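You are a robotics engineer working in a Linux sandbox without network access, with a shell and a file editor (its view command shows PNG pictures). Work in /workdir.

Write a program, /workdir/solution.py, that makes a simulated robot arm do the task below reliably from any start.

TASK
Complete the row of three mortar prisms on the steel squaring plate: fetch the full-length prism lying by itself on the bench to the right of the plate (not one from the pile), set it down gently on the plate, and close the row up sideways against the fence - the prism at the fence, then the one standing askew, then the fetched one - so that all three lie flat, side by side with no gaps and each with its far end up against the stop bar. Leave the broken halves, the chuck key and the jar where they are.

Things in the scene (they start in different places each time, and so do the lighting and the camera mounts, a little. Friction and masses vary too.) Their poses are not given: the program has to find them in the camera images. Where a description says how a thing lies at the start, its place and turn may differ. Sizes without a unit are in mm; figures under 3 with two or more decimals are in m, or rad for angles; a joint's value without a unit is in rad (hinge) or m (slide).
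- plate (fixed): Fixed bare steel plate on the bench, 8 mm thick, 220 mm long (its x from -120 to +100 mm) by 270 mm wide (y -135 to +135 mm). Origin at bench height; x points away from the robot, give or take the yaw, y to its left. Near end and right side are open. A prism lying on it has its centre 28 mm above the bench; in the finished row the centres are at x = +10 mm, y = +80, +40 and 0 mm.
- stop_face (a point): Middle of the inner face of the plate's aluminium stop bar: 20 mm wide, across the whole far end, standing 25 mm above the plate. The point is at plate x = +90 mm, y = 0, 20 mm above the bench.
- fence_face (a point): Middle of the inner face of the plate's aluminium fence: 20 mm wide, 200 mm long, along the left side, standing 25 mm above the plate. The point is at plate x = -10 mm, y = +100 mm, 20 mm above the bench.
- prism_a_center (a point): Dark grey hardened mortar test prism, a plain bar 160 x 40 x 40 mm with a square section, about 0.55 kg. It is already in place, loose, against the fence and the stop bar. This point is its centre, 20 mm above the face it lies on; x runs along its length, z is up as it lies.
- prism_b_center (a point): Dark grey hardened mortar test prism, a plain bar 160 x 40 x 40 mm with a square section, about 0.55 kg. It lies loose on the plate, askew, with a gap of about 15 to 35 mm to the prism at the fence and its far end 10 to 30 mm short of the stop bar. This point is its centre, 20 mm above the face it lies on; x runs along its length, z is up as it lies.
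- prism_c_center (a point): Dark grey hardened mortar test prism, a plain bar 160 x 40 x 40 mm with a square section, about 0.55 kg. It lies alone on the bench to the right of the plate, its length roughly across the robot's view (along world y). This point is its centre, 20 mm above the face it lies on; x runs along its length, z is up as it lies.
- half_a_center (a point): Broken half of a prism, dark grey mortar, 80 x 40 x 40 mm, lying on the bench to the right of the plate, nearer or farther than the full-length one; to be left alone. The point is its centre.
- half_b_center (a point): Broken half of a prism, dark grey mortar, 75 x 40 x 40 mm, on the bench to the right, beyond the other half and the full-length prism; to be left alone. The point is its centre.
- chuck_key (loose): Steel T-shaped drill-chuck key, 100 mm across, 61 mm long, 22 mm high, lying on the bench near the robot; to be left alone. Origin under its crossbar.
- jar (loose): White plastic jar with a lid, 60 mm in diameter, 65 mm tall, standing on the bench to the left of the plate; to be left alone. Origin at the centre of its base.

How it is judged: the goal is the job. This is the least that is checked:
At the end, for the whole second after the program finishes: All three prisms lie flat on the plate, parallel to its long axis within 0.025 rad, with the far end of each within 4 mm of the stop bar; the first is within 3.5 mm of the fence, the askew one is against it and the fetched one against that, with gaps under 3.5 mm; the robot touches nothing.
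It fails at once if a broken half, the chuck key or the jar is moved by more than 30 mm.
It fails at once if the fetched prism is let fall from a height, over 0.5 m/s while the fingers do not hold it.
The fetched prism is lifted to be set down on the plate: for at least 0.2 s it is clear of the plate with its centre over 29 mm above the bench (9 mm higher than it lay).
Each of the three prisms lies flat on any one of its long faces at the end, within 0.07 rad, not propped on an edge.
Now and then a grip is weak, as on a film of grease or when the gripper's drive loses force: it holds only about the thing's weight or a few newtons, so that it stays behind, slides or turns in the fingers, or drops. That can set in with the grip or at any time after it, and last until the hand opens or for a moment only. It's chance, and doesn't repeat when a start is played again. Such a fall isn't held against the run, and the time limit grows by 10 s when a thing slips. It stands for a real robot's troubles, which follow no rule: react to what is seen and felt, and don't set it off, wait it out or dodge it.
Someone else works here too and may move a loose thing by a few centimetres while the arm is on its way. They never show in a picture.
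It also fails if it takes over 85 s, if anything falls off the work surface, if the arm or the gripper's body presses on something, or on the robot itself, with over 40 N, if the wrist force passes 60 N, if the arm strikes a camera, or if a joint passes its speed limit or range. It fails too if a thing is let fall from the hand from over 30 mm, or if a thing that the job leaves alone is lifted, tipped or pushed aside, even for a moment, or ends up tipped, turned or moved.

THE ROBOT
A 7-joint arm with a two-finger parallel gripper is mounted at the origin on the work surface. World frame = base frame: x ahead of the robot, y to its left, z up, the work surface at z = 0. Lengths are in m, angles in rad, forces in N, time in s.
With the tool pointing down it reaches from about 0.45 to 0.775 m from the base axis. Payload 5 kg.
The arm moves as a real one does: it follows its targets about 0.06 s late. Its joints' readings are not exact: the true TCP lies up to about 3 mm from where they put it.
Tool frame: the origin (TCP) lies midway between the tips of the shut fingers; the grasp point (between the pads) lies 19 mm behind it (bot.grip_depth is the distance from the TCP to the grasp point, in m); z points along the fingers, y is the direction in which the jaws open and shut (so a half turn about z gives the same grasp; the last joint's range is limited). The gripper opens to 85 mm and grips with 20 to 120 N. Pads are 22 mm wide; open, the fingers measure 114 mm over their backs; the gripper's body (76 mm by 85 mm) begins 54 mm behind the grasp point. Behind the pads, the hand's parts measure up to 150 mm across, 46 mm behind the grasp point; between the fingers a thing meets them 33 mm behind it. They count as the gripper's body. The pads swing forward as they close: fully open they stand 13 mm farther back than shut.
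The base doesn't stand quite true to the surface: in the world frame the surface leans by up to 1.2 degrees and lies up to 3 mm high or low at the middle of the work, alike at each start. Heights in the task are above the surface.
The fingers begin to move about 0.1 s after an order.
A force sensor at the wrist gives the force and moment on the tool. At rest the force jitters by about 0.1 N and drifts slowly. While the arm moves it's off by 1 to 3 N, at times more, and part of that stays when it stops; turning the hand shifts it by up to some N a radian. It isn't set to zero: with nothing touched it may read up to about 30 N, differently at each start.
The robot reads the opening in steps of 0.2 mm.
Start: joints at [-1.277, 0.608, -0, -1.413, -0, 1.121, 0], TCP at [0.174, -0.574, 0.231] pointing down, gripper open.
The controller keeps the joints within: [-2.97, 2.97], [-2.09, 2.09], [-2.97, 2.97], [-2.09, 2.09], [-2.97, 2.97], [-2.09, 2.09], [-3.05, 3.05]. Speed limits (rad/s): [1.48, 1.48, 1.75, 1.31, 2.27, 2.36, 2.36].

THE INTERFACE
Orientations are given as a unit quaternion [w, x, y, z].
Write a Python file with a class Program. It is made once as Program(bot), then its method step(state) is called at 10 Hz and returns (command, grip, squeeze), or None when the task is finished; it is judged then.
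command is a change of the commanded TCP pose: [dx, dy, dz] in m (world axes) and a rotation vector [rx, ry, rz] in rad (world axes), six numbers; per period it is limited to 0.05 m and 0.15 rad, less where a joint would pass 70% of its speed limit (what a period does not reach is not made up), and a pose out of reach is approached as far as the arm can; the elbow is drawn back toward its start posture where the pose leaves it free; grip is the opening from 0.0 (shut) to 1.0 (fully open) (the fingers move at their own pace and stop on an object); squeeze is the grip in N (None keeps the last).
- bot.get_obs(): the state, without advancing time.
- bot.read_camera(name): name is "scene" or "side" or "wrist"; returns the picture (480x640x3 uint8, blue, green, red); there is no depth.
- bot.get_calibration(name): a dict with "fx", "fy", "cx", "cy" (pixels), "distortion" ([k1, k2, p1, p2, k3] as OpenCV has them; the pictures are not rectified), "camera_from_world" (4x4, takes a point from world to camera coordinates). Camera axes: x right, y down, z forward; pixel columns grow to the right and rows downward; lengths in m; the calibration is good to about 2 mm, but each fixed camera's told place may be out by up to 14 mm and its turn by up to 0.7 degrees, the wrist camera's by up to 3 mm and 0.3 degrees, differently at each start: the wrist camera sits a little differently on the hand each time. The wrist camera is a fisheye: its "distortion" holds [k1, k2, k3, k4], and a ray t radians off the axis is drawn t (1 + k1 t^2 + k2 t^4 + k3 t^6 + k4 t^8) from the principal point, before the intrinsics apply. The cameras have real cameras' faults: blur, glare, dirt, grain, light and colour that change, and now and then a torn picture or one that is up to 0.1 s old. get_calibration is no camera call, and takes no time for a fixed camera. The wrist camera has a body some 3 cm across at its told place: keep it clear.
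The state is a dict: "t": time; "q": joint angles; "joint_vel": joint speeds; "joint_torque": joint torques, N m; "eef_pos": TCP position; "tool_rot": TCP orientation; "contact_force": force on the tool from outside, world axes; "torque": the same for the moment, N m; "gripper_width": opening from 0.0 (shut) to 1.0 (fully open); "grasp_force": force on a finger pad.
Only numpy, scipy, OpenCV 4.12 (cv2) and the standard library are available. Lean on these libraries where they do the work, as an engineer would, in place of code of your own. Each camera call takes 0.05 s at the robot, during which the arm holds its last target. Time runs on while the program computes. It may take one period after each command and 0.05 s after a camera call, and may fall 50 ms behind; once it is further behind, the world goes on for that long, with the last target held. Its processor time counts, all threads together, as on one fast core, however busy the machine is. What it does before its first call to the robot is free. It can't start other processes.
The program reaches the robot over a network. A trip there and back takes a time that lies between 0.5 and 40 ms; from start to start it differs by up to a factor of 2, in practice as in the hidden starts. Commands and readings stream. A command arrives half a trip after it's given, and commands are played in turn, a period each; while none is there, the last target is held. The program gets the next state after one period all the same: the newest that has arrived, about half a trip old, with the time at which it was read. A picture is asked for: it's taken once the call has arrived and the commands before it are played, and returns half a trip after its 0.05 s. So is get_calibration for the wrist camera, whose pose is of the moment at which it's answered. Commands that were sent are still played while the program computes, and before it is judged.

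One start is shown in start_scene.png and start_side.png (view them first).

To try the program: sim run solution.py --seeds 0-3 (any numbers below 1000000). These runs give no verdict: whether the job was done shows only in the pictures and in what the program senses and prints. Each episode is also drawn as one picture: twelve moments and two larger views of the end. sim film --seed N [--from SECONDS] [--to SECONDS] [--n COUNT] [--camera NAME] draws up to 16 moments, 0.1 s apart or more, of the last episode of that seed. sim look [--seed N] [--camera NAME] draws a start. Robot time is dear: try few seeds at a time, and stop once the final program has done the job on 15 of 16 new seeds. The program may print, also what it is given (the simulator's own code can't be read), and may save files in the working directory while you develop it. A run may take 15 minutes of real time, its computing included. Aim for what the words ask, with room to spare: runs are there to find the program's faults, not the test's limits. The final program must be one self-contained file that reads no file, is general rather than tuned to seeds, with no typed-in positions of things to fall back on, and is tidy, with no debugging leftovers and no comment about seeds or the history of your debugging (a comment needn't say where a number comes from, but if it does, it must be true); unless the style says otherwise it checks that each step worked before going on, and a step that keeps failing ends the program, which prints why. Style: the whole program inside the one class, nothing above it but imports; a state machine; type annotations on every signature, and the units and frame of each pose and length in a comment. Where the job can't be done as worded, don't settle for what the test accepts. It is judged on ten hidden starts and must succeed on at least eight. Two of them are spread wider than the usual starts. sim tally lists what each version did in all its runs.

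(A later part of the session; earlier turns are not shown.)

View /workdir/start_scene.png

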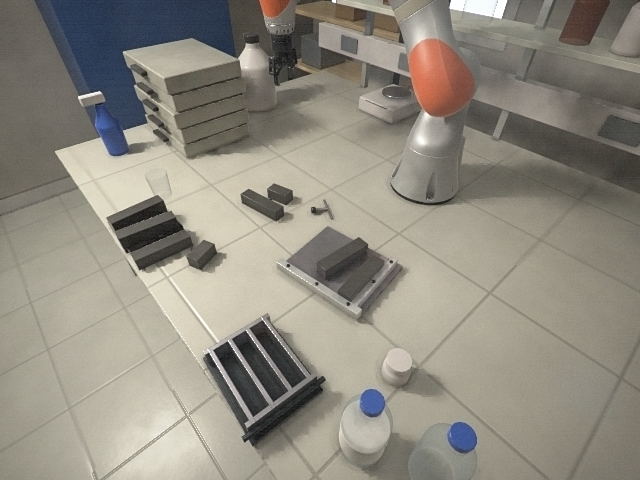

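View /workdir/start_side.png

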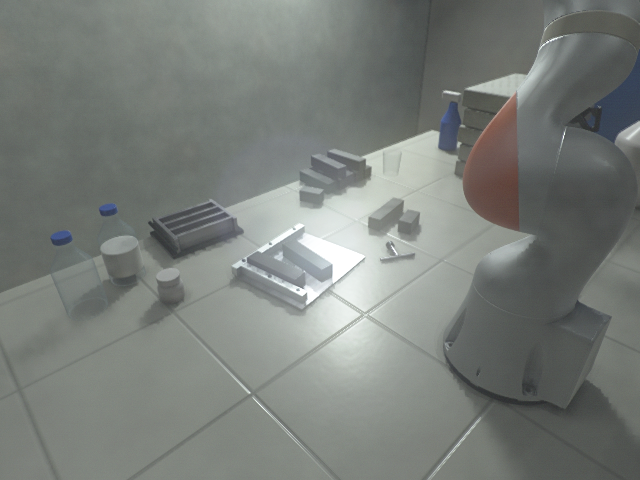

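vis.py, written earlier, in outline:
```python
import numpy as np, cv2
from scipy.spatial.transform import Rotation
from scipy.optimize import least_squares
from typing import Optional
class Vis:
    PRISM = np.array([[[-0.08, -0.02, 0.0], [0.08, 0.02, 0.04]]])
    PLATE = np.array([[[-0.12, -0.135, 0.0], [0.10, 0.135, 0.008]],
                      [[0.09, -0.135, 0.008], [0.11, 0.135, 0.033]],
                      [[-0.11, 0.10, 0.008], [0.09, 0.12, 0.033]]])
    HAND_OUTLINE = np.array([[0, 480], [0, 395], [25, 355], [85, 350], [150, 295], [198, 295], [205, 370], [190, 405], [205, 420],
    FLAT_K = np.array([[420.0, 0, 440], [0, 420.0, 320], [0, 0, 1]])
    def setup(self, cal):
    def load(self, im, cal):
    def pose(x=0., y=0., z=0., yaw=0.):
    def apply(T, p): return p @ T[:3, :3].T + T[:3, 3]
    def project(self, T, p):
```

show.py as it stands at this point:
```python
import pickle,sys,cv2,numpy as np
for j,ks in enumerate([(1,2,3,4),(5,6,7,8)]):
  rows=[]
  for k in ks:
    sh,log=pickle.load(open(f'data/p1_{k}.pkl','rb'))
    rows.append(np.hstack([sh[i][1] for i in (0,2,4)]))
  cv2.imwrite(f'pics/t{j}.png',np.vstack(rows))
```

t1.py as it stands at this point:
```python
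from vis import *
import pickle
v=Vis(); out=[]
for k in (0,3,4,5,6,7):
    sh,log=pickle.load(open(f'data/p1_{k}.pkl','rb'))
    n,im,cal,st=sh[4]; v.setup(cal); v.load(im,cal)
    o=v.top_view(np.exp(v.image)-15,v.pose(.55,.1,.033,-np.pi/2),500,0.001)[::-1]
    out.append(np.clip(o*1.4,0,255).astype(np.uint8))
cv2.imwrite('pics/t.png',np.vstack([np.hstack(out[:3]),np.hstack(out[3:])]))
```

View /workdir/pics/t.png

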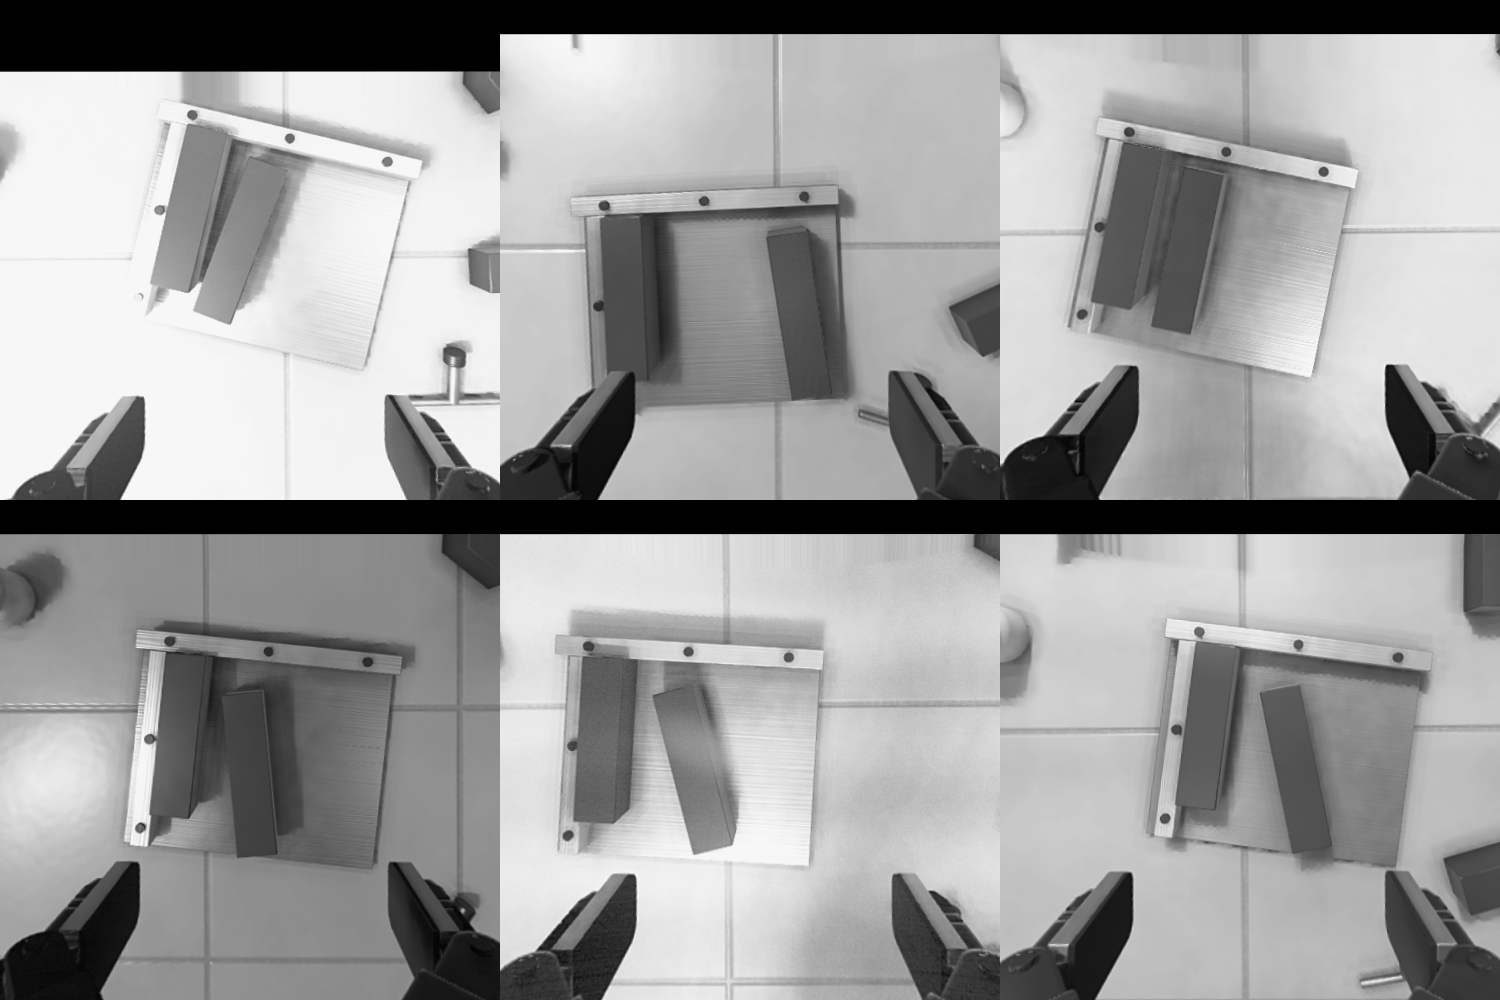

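```bash
cd /workdir; cat >> vis.py <<'E'

    def propose(self, frame, lines, yaws, radius, cell, count, dark=False):
        """lines: (axis, offset, middle, length, z)"""
        n = 2 * int((radius + max(abs(l[1]) for l in lines)) / cell) + 1
        soft = cv2.GaussianBlur(self.image, (0, 0), 1.2)
        u = (np.arange(n) - n // 2) * cell
        inside = np.hypot(*np.meshgrid(u, u)) < radius
        found = []
        def shifted(a, x, y):
            return np.roll(a, (-round(y / cell), -round(x / cell)), (0, 1))
        for yaw in yaws:
            score = np.zeros((n, n), np.float32)
            for z in {l[4] for l in lines}:
                plane = frame @ self.pose(z=z, yaw=yaw)
                top = self.top_view(soft, plane, n, cell)
                ok = self.top_view(self.clear, plane, n, cell).astype(np.float32)
                edge = []
                for axis in (0, 1):
                    g = cv2.Sobel(top, cv2.CV_32F, axis, 1 - axis, scale=0.25) * ok
                    g = np.abs(cv2.blur(np.clip(g, -0.15, 0.15), (1, 9) if axis else (9, 1)))
                    edge.append(g / (g + 0.05))
                for axis, offset, middle, length, lz in lines:
                    if lz == z:
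                        m = round(length / cell) | 1
                        e = cv2.blur(edge[axis], (1, m) if axis else (m, 1))
                        score += np.sqrt(e + 0.01) .clip(0) * 0 + shifted(e, *((offset, middle) if axis else (middle, offset))) / len(lines)
            if dark:
                size = (round(0.15 / cell) | 1, round(0.03 / cell) | 1)
                level = cv2.blur(top * ok + (1 - ok) * 5.5, size)
                around = cv2.blur(top * ok, (101, 101)) / (cv2.blur(ok, (101, 101)) + 1e-3)
                score += 0.5 * np.clip(around - level, -0.4, 0.3) - 0.5 * cv2.blur(edge[0] + edge[1], size)
            score[~inside] = -1
            for _ in range(count):
                _, best, _, (i, j) = cv2.minMaxLoc(score)
                found.append((best, frame @ self.pose(yaw=yaw) @ self.pose(u[i], u[j])))
                cv2.ellipse(score, (i, j), (int(0.06 / cell), int(0.025 / cell)), 0, 0, 360, -1, -1)
        found.sort(key=lambda f: -f[0])
        kept = []
        for s, T in found:
            if len(kept) < count and all(np.linalg.norm(T[:3, 3] - K[:3, 3]) > 0.025 for _, K in kept):
                kept.append((s, T))
        return kept

    def edges(self, boxes, T, others):
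        """visible edge pieces, (n,2,3), body frame"""
        pieces = []
        for lo, hi in boxes:
            for axis in (0, 1, 2):
                if hi[axis] - lo[axis] < 0.01: continue
                cuts = np.linspace(lo[axis] + 0.002, hi[axis] - 0.002, max(2, round((hi[axis] - lo[axis]) / 0.025)) + 1)
                for a in (lo, hi):
                    for b in (lo, hi):
                        p = np.empty((len(cuts), 3)); p[:, axis] = cuts
                        p[:, (axis + 1) % 3] = a[(axis + 1) % 3]; p[:, (axis + 2) % 3] = b[(axis + 2) % 3]
                        pieces.append(np.stack([p[:-1], p[1:]], 1))
        pieces = np.concatenate(pieces)
        world = self.apply(T, pieces)
        eye = np.linalg.inv(self.camera)[:3, 3]
        seen = np.ones(world.shape[:2], bool)
        for body, B in [(boxes, T), *others]:
            inv = np.linalg.inv(B)
            p = self.apply(inv, world); ray = self.apply(inv, eye) - p + 1e-9
            shrink = 1e-5 if B is T else 0.001
            for lo, hi in body:
                t0, t1 = (lo + shrink - p) / ray, (hi - shrink - p) / ray
                seen &= np.minimum(t0, t1).max(-1).clip(0) > np.maximum(t0, t1).min(-1)
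        px = self.project(T, pieces)
        seen &= cv2.remap(self.clear, px.astype(np.float32), None, cv2.INTER_NEAREST) > 0
        return pieces[seen.all(1) & (np.linalg.norm(px[:, 1] - px[:, 0], axis=1) > 5)]

    def profiles(self, px, reach):
        d = px[:, 1] - px[:, 0]
        normal = d[:, ::-1] * [1, -1] / np.linalg.norm(d, axis=1, keepdims=True)
        along = px[:, :1] + np.linspace(0, 1, 12)[None, :, None] * d[:, None]
        offs = np.arange(-reach - 1, reach + 1.1, 0.5)
        grid = along[:, :, None] + offs[:, None] * normal[:, None, None]
        val = cv2.remap(self.image, grid.reshape(-1, len(offs), 2).astype(np.float32), None, cv2.INTER_LINEAR, borderMode=cv2.BORDER_REPLICATE)
        val = val.reshape(len(px), 12, -1).mean(1)
        return normal, offs[2:-2], np.abs(val[:, 4:] - val[:, :-4])

    def fit(self, boxes, T, others, slack, search):
        """slack: prior sigma 6 (body frame). search: xy range"""
        start = T
        pieces = self.edges(boxes, T, others)
        if len(pieces) < 6: return 0.0, T
        def moved(T, v):
            D = np.eye(4); D[:3, :3] = Rotation.from_rotvec(v[3:]).as_matrix(); D[:3, 3] = v[:3]
            return T @ D
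        def linearise(T, pieces, reach):
            px = self.project(T, pieces); normal, offs, g = self.profiles(px, reach)
            mid = pieces.mean(1); base = self.project(T, mid)
            J = np.stack([((self.project(moved(T, 1e-4 * e), mid) - base) * normal).sum(1) / 1e-4 for e in np.eye(6)], 1)
            return offs, g, J
        if search:
            offs, g, J = linearise(T, pieces, 30)
            s = g / (g + 0.1)
            s = s - cv2.blur(s, (21, 1)) * 0.5
            steps = np.arange(-search, search + 1e-9, 0.001)
            grid = np.stack(np.meshgrid(steps, steps, np.arange(-0.04, 0.041, 0.01)), -1).reshape(-1, 3)
            idx = np.rint((grid @ J[:, [0, 1, 5]].T - offs[0]) * 2).astype(int).clip(0, len(offs) - 1)
            x, y, yaw = grid[s[np.arange(len(s)), idx].sum(1).argmax()]
            T = T @ self.pose(x, y, 0, yaw)
        for reach in (4, 3, 2):
            pieces = self.edges(boxes, T, others)
            if len(pieces) < 6: return 0.0, T
            offs, g, J = linearise(T, pieces, reach)
            w = g * np.exp(-0.5 * (offs / reach) ** 2)
            k = w.argmax(1); rows = np.arange(len(g))
            near = np.abs(offs - offs[k, None]) <= 1.0
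            shift = (g ** 2 * near * offs).sum(1) / ((g ** 2 * near).sum(1) + 1e-12)
            weight = g[rows, k] / (g[rows, k] + 0.1)
            D = np.linalg.inv(start) @ T
            drift = np.r_[D[:3, 3], Rotation.from_matrix(D[:3, :3]).as_rotvec()]
            v = np.zeros(6)
            for _ in range(5):
                r = J @ v - shift
                ww = weight / np.sqrt(1 + (r / 0.7) ** 2) / 0.7
                v = np.linalg.lstsq(np.vstack([J * ww[:, None], np.diag(1 / slack)]), np.r_[shift * ww, -drift / slack], rcond=None)[0]
            T = moved(T, v)
        return float(np.mean(weight * (np.abs(r) < 1.2))), T
E
cat > t2.py <<'E'
from vis import *
import pickle,time
np.set_printoptions(precision=4,suppress=True,linewidth=200)
v=Vis(); out=[]
PL=[(1,.09,0,.27,.033),(1,.11,0,.27,.033),(0,.10,-.01,.2,.033),(0,.12,-.01,.2,.033),(0,-.135,-.015,.21,.008),(1,-.12,0,.27,.008)]
PR=[(0,.02,-.04,.08,.04),(0,-.02,-.04,.08,.04),(0,.02,.04,.08,.04),(0,-.02,.04,.08,.04),(1,.08,0,.04,.04),(1,-.08,0,.04,.04)]
def desc(T): return np.r_[T[:3,3],Rotation.from_matrix(T[:3,:3]).as_euler('xyz')]
def draw(items):
    o=cv2.cvtColor(np.clip((np.exp(v.image)-15)*1.3,0,255).astype(np.uint8),cv2.COLOR_GRAY2BGR)
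    for i,(b,T) in enumerate(items):
        for p in v.project(T,v.edges(b,T,items[:i]+items[i+1:])):
            for q in p: cv2.circle(o,tuple((q*16).astype(int)),16,(0,0,255) if b is v.PLATE else (0,255,0),-1,cv2.LINE_AA,4)
    return o[40:480,120:760]
for k in range(9):
  sh,log=pickle.load(open(f'data/p1_{k}.pkl','rb'))
  for i in (4,):
    n,im,cal,st=sh[i]; v.setup(cal); v.load(im,cal)
    t=time.process_time()
    c=v.propose(v.pose(.55,.1),PL,np.arange(-.6,.6,.035),.2,.003,3)
    t1=time.process_time()
    r=[v.fit(v.PLATE,T,[],np.array([.02,.02,.005,.015,.015,.1]),.006) for s,T in c]
    P=max(r,key=lambda x:x[0])[1]
    t2=time.process_time()
    print(k,i,np.array([s for s,T in c]),np.array([s for s,T in r]),desc(P),round(t1-t,2),round(t2-t1,2))
    c=v.propose(P@v.pose(z=.008),PR,np.arange(-.6,.6,.05),.14,.002,4,True)
    t3=time.process_time()
    r=[v.fit(v.PRISM,T,[(v.PLATE,P)],np.array([.02,.02,.0003,.002,.002,.1]),.01) for s,T in c]
    for (s,_),(f,T) in zip(c,r): print('     ',round(s,2),round(f,2),desc(np.linalg.inv(P)@T)[[0,1,5]])
    print(round(t3-t2,2),round(time.process_time()-t3,2))
    out.append(draw([(v.PLATE,P)]+[(v.PRISM,T) for f,T in r[:2]]))
  n,im,cal,st=sh[2]; v.load(im,cal)
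  c=v.propose(v.pose(.52,-.26),PR,np.arange(0,np.pi,.05),.22,.002,3,True)
  r=[v.fit(v.PRISM,T,[],np.array([.02,.02,.005,.015,.015,.1]),.01) for s,T in c]
  for (s,_),(f,T) in zip(c,r): print('   C ',round(s,2),round(f,2),desc(T))
  out.append(draw([(v.PRISM,r[0][1])]))
cv2.imwrite('pics/t0.png',np.vstack([np.hstack(out[0::2][i:i+3]) for i in (0,3,6)]))
cv2.imwrite('pics/t1.png',np.vstack([np.hstack(out[1::2][i:i+3]) for i in (0,3,6)]))
E
python3 t2.py
```

View /workdir/pics/t0.png

```text
0 4 [0.5621 0.4276 0.4191] [0.3726 0.2979 0.2427] [ 0.5636  0.086   0.0022 -0.0023 -0.0132 -0.2347] 0.11 0.03
      0.68 0.56 [ 0.0123  0.0768 -0.0111]
      0.61 0.46 [-0.0066  0.021  -0.125 ]
      0.34 0.26 [ 0.0137 -0.1014  0.002 ]
      0.32 0.19 [ 0.0112  0.0117 -0.3985]
0.07 0.02
   C  0.8 0.67 [ 0.5299 -0.2157 -0.0016  0.01   -0.0002  1.6318]
   C  0.44 0.35 [ 0.5259 -0.1491 -0.0021  0.0055 -0.0001  1.6335]
   C  0.39 0.34 [ 0.459  -0.399   0.0003  0.0003 -0.0008  1.2225]
1 4 [0.6576 0.495  0.4682] [0.5003 0.354  0.3428] [ 0.584   0.1034 -0.0041 -0.0006  0.0004  0.2317] 0.11 0.03
      0.67 0.67 [-0.0206 -0.0003  0.0189]
      0.64 0.45 [0.0098 0.0798 0.0024]
      0.41 0.21 [ 0.0429  0.077  -0.1131]
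      0.4 0.23 [ 0.0117 -0.0045  0.2514]
0.06 0.02
   C  0.71 0.64 [ 0.4932 -0.2211 -0.0017  0.0078  0.0014  1.9305]
   C  0.39 0.37 [ 0.6429 -0.2919  0.0012 -0.0004  0.0007  1.2976]
   C  0.38 0.41 [ 0.6213 -0.369   0.0011  0.0004  0.0014  1.2976]
2 4 [0.6426 0.5139 0.4577] [0.4619 0.337  0.3521] [ 0.5607  0.1637 -0.0025 -0.0096 -0.0058 -0.1991] 0.1 0.03
      0.6 0.54 [-0.0144  0.0174 -0.0889]
      0.57 0.54 [ 0.0098  0.0791 -0.0003]
      0.37 0.29 [ 0.0097 -0.1093 -0.002 ]
      0.36 0.29 [ 0.0277  0.0394 -0.0014]
0.06 0.02
   C  0.85 0.82 [ 0.5952 -0.2798 -0.0015  0.0002  0.0011  1.4237]
   C  0.45 0.38 [ 0.5863 -0.3406 -0.002   0.      0.0004  1.4254]
   C  0.45 0.42 [ 0.6044 -0.2179 -0.0023  0.0001 -0.0004  1.4244]
3 4 [0.5844 0.5151 0.4314] [0.5539 0.4634 0.5014] [ 0.4979  0.1417 -0.0033  0.0028  0.0089  0.0509] 0.11 0.03
      0.75 0.59 [-0.0146 -0.089   0.1076]
      0.58 0.72 [ 0.0299  0.0802 -0.0038]
      0.4 0.39 [ 0.0432 -0.0828  0.1051]
      0.33 0.3 [-0.0166 -0.1129  0.0063]
0.06 0.02
   C  0.75 0.67 [ 0.4942 -0.1927 -0.0025 -0.0002 -0.0048  1.9997]
   C  0.43 0.37 [ 0.6473 -0.2556 -0.0007 -0.0067 -0.0004  1.4086]
   C  0.42 0.43 [ 0.6343 -0.3343 -0.0005 -0.0071  0.0019  1.4078]
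4 4 [0.685  0.4807 0.46  ] [0.4934 0.3946 0.3293] [ 0.5504  0.1459 -0.0019 -0.0008 -0.0207 -0.1977] 0.1 0.03
      0.78 0.57 [ 0.012   0.0759 -0.0131]
      0.74 0.52 [-0.0021  0.0146 -0.0117]
      0.36 0.33 [ 0.0622  0.0138 -0.0134]
      0.33 0.18 [ 0.0083  0.0362 -0.5294]
0.06 0.02
   C  0.43 0.37 [ 0.6629 -0.321  -0.0012 -0.0043  0.0005  1.5862]
   C  0.43 0.7 [ 0.3887 -0.2867 -0.0058 -0.0067  0.0078  1.2847]
   C  0.41 0.39 [ 0.6617 -0.2408 -0.0015 -0.0043 -0.001   1.5875]
5 4 [0.7067 0.5178 0.5058] [0.4891 0.3553 0.3719] [ 0.5494  0.0942 -0.0004 -0.0123 -0.0188 -0.1017] 0.1 0.03
      0.72 0.53 [-0.0202  0.0028  0.1846]
      0.57 0.51 [ 0.0104  0.0763 -0.0129]
      0.38 0.36 [0.0357 0.0135 0.1938]
      0.35 0.26 [0.0263 0.0655 0.337 ]
0.06 0.02
   C  0.82 0.78 [ 0.6201 -0.2987 -0.0016 -0.0023  0.0016  1.6083]
   C  0.52 0.37 [ 0.6166 -0.2154 -0.0015  0.0008 -0.0006  1.6134]
   C  0.39 0.39 [ 0.6225 -0.3632 -0.0016 -0.0015  0.0001  1.6098]
6 4 [0.601  0.5045 0.4704] [0.5904 0.4269 0.4123] [ 0.5477  0.1679 -0.0013 -0.0082 -0.0039 -0.0556] 0.11 0.03
      0.69 0.72 [ 0.01    0.0791 -0.0018]
      0.54 0.58 [-0.0136 -0.0141  0.3056]
      0.32 0.38 [ 0.0287  0.0645 -0.0008]
      0.29 0.19 [ 0.0524  0.0801 -0.1126]
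0.06 0.02
   C  0.75 0.72 [ 0.4984 -0.3862  0.0012  0.0044  0.003   1.8256]
   C  0.46 0.38 [ 0.4774 -0.1839  0.0005 -0.0002 -0.0012  1.4018]
   C  0.39 0.4 [ 0.464  -0.2631  0.0008 -0.0003  0.0013  1.4007]
7 4 [0.6605 0.4842 0.4782] [0.5291 0.3571 0.3439] [ 0.5563  0.0641 -0.0013 -0.0014 -0.0098 -0.1337] 0.11 0.03
      0.8 0.64 [-0.0213 -0.0122  0.334 ]
      0.75 0.7 [0.0095 0.08   0.0027]
      0.37 0.41 [0.0327 0.0065 0.3326]
      0.37 0.36 [-0.0795 -0.0324  0.3329]
0.06 0.02
   C  0.56 0.57 [ 0.4248 -0.1882 -0.0043 -0.0023 -0.0036  1.8517]
   C  0.43 0.41 [ 0.6072 -0.2398 -0.0002 -0.0001  0.0002  2.2001]
   C  0.42 0.54 [ 0.6541 -0.3043 -0.0003  0.      0.0011  2.1995]
8 4 [0.6324 0.4521 0.4242] [0.5465 0.3205 0.3354] [ 0.5503  0.161  -0.0044 -0.0154 -0.0041  0.1454] 0.11 0.03
      0.8 0.58 [-0.0185  0.0148 -0.0594]
      0.72 0.54 [0.0096 0.0797 0.0027]
      0.45 0.36 [ 0.0488  0.0112 -0.0508]
      0.4 0.25 [ 0.0092  0.0527 -0.0612]
0.06 0.02
   C  0.4 0.36 [ 0.6239 -0.214  -0.0012 -0.0138 -0.0007  1.8266]
   C  0.39 0.36 [ 0.6441 -0.2908 -0.0014 -0.0146  0.0003  1.8305]
   C  0.32 0.37 [ 0.5208 -0.4098 -0.0004 -0.001  -0.0021  1.5719]
```

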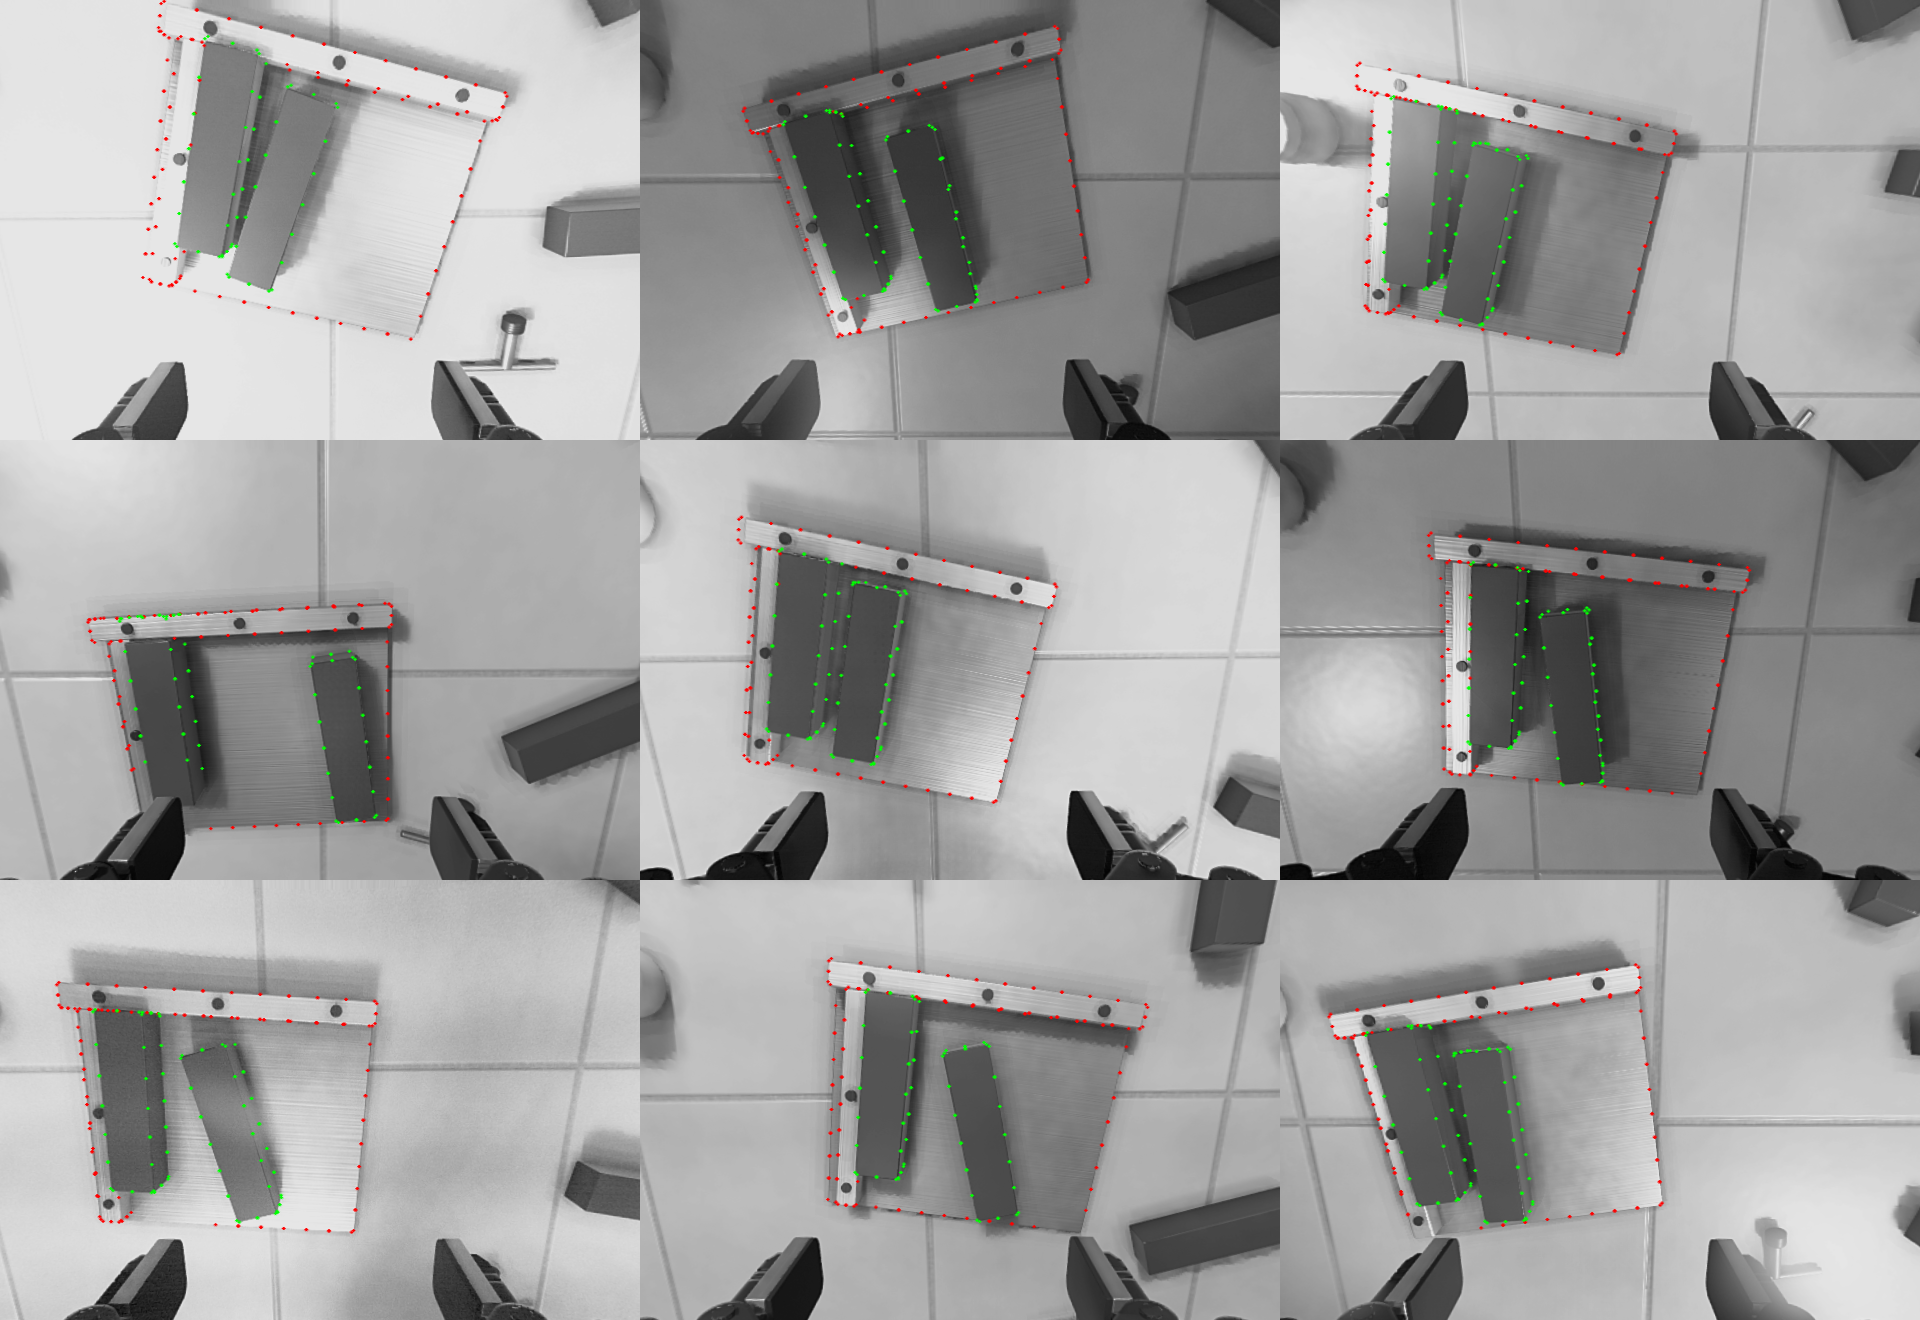

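```bash
cd /workdir; cat > t3.py <<'E'
exec(open('t2.py').read().split('for k in range(9)')[0])
acc=[]
for k in range(9):
  sh,log=pickle.load(open(f'data/p1_{k}.pkl','rb'))
  P0=None
  for i in (4,5):
    n,im,cal,st=sh[i]; v.setup(cal); v.load(im,cal)
    if P0 is None: P0=v.propose(v.pose(.55,.1),PL,np.arange(-.6,.6,.035),.2,.003,3)[0][1]
    occ=[(v.PRISM,P0@v.pose(.01,.08,.008))]
    f,P=v.fit(v.PLATE,P0,occ,np.array([.02,.02,.005,.015,.015,.1]),.006)
    f,P=v.fit(v.PLATE,P,[(v.PRISM,P@v.pose(.01,.08,.008))],np.array([.02,.02,.005,.015,.015,.1]),0)
    g,A=v.fit(v.PRISM,P@v.pose(.01,.08,.008),[(v.PLATE,P)],np.array([.02,.02,.0003,.002,.002,.1]),.003)
    print(k,i,round(f,2),desc(P),round(g,2),desc(np.linalg.inv(P)@A)[[0,1,5]]); P0=P
    t=v.top_view(v.image,P@v.pose(z=.036),601,.0005); ok=v.top_view(v.clear,P@v.pose(z=.036),601,.0005)
    acc.append((t-t[ok>0].mean())*ok)
a=np.mean(acc,0); a=cv2.normalize(a,None,0,255,cv2.NORM_MINMAX).astype(np.uint8)
cv2.imwrite('pics/t.png',cv2.resize(a,None,fx=2,fy=2))
for x,y in [(.1,.1),(.1,0),(.1,-.1),(0,.11),(-.09,.11)]:
    i,j=int(x/.0005)+300,int(y/.0005)+300
    w=a[j-17:j+18,i-17:i+18].astype(float); w=(w<(w.min()+np.percentile(w,80))/2); yy,xx=np.nonzero(w); print(x+(xx.mean()-17)*.0005,y+(yy.mean()-17)*.0005,np.sqrt(w.sum()/np.pi)*.5)
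E
python3 t3.py
```

View /workdir/pics/t.png

```text
0 4 0.46 [ 0.564   0.0842 -0.0031 -0.0104 -0.0049 -0.237 ] 0.64 [ 0.0092  0.0795 -0.0052]
0 5 0.35 [ 0.5644  0.0837 -0.0019 -0.0021 -0.0016 -0.2368] 0.62 [ 0.0089  0.0793 -0.0041]
1 4 0.6 [ 0.584   0.1034 -0.0042  0.0001  0.0004  0.2319] 0.45 [0.0098 0.0799 0.0024]
1 5 0.58 [ 0.5839  0.1033 -0.0036 -0.0151  0.0148  0.2323] 0.49 [ 0.0086  0.0793 -0.001 ]
2 4 0.57 [ 0.5606  0.1637 -0.0028 -0.0144 -0.0051 -0.1991] 0.57 [0.0098 0.0792 0.0002]
2 5 0.55 [ 0.56    0.1639 -0.0037 -0.0158 -0.0003 -0.1997] 0.51 [0.0091 0.0795 0.0021]
3 4 0.68 [ 0.4977  0.1416 -0.0038  0.0075  0.0136  0.0509] 0.68 [ 0.0126  0.0806 -0.0006]
3 5 0.61 [ 0.4981  0.1416 -0.0025 -0.0068  0.0013  0.0515] 0.66 [ 0.0127  0.0796 -0.0078]
4 4 0.71 [ 0.5499  0.1447 -0.0072 -0.0035  0.0008 -0.2031] 0.51 [0.0102 0.0792 0.0029]
4 5 0.6 [ 0.5497  0.1443 -0.0067 -0.0036  0.0003 -0.2034] 0.52 [0.01   0.0792 0.0021]
5 4 0.71 [ 0.5485  0.0924 -0.0057 -0.0103  0.0028 -0.1052] 0.55 [0.0097 0.0794 0.0063]
5 5 0.56 [ 0.5478  0.0922 -0.0055 -0.0102  0.0045 -0.1071] 0.72 [0.0089 0.0792 0.0046]
6 4 0.7 [ 0.5477  0.1679 -0.0011 -0.0109 -0.0058 -0.0555] 0.73 [ 0.01    0.079  -0.0028]
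6 5 0.58 [ 0.5475  0.1673 -0.0019 -0.0051 -0.0019 -0.0577] 0.66 [0.0102 0.0796 0.002 ]
7 4 0.63 [ 0.5564  0.0639 -0.0011  0.0032 -0.0133 -0.1332] 0.73 [0.0095 0.0803 0.0016]
7 5 0.52 [ 0.5563  0.0641 -0.0023 -0.0087  0.0014 -0.131 ] 0.67 [ 0.0083  0.0797 -0.0007]
8 4 0.66 [ 0.5501  0.161  -0.0043 -0.0177 -0.0044  0.1476] 0.54 [0.01   0.0796 0.0009]
8 5 0.58 [ 0.5494  0.1606 -0.0039 -0.0039  0.0051  0.1494] 0.55 [ 0.0096  0.08   -0.0032]
0.0998186968838527 0.09976770538243626 5.300079948049796
0.09988673139158577 -0.000383495145631068 4.958773911734415
0.09983134328358209 -0.10046417910447762 5.16318244572981
-7.5490196078432e-05 0.1074 6.370597341571143
-0.09002681388012618 0.10948580441640379 5.022554975315393
```

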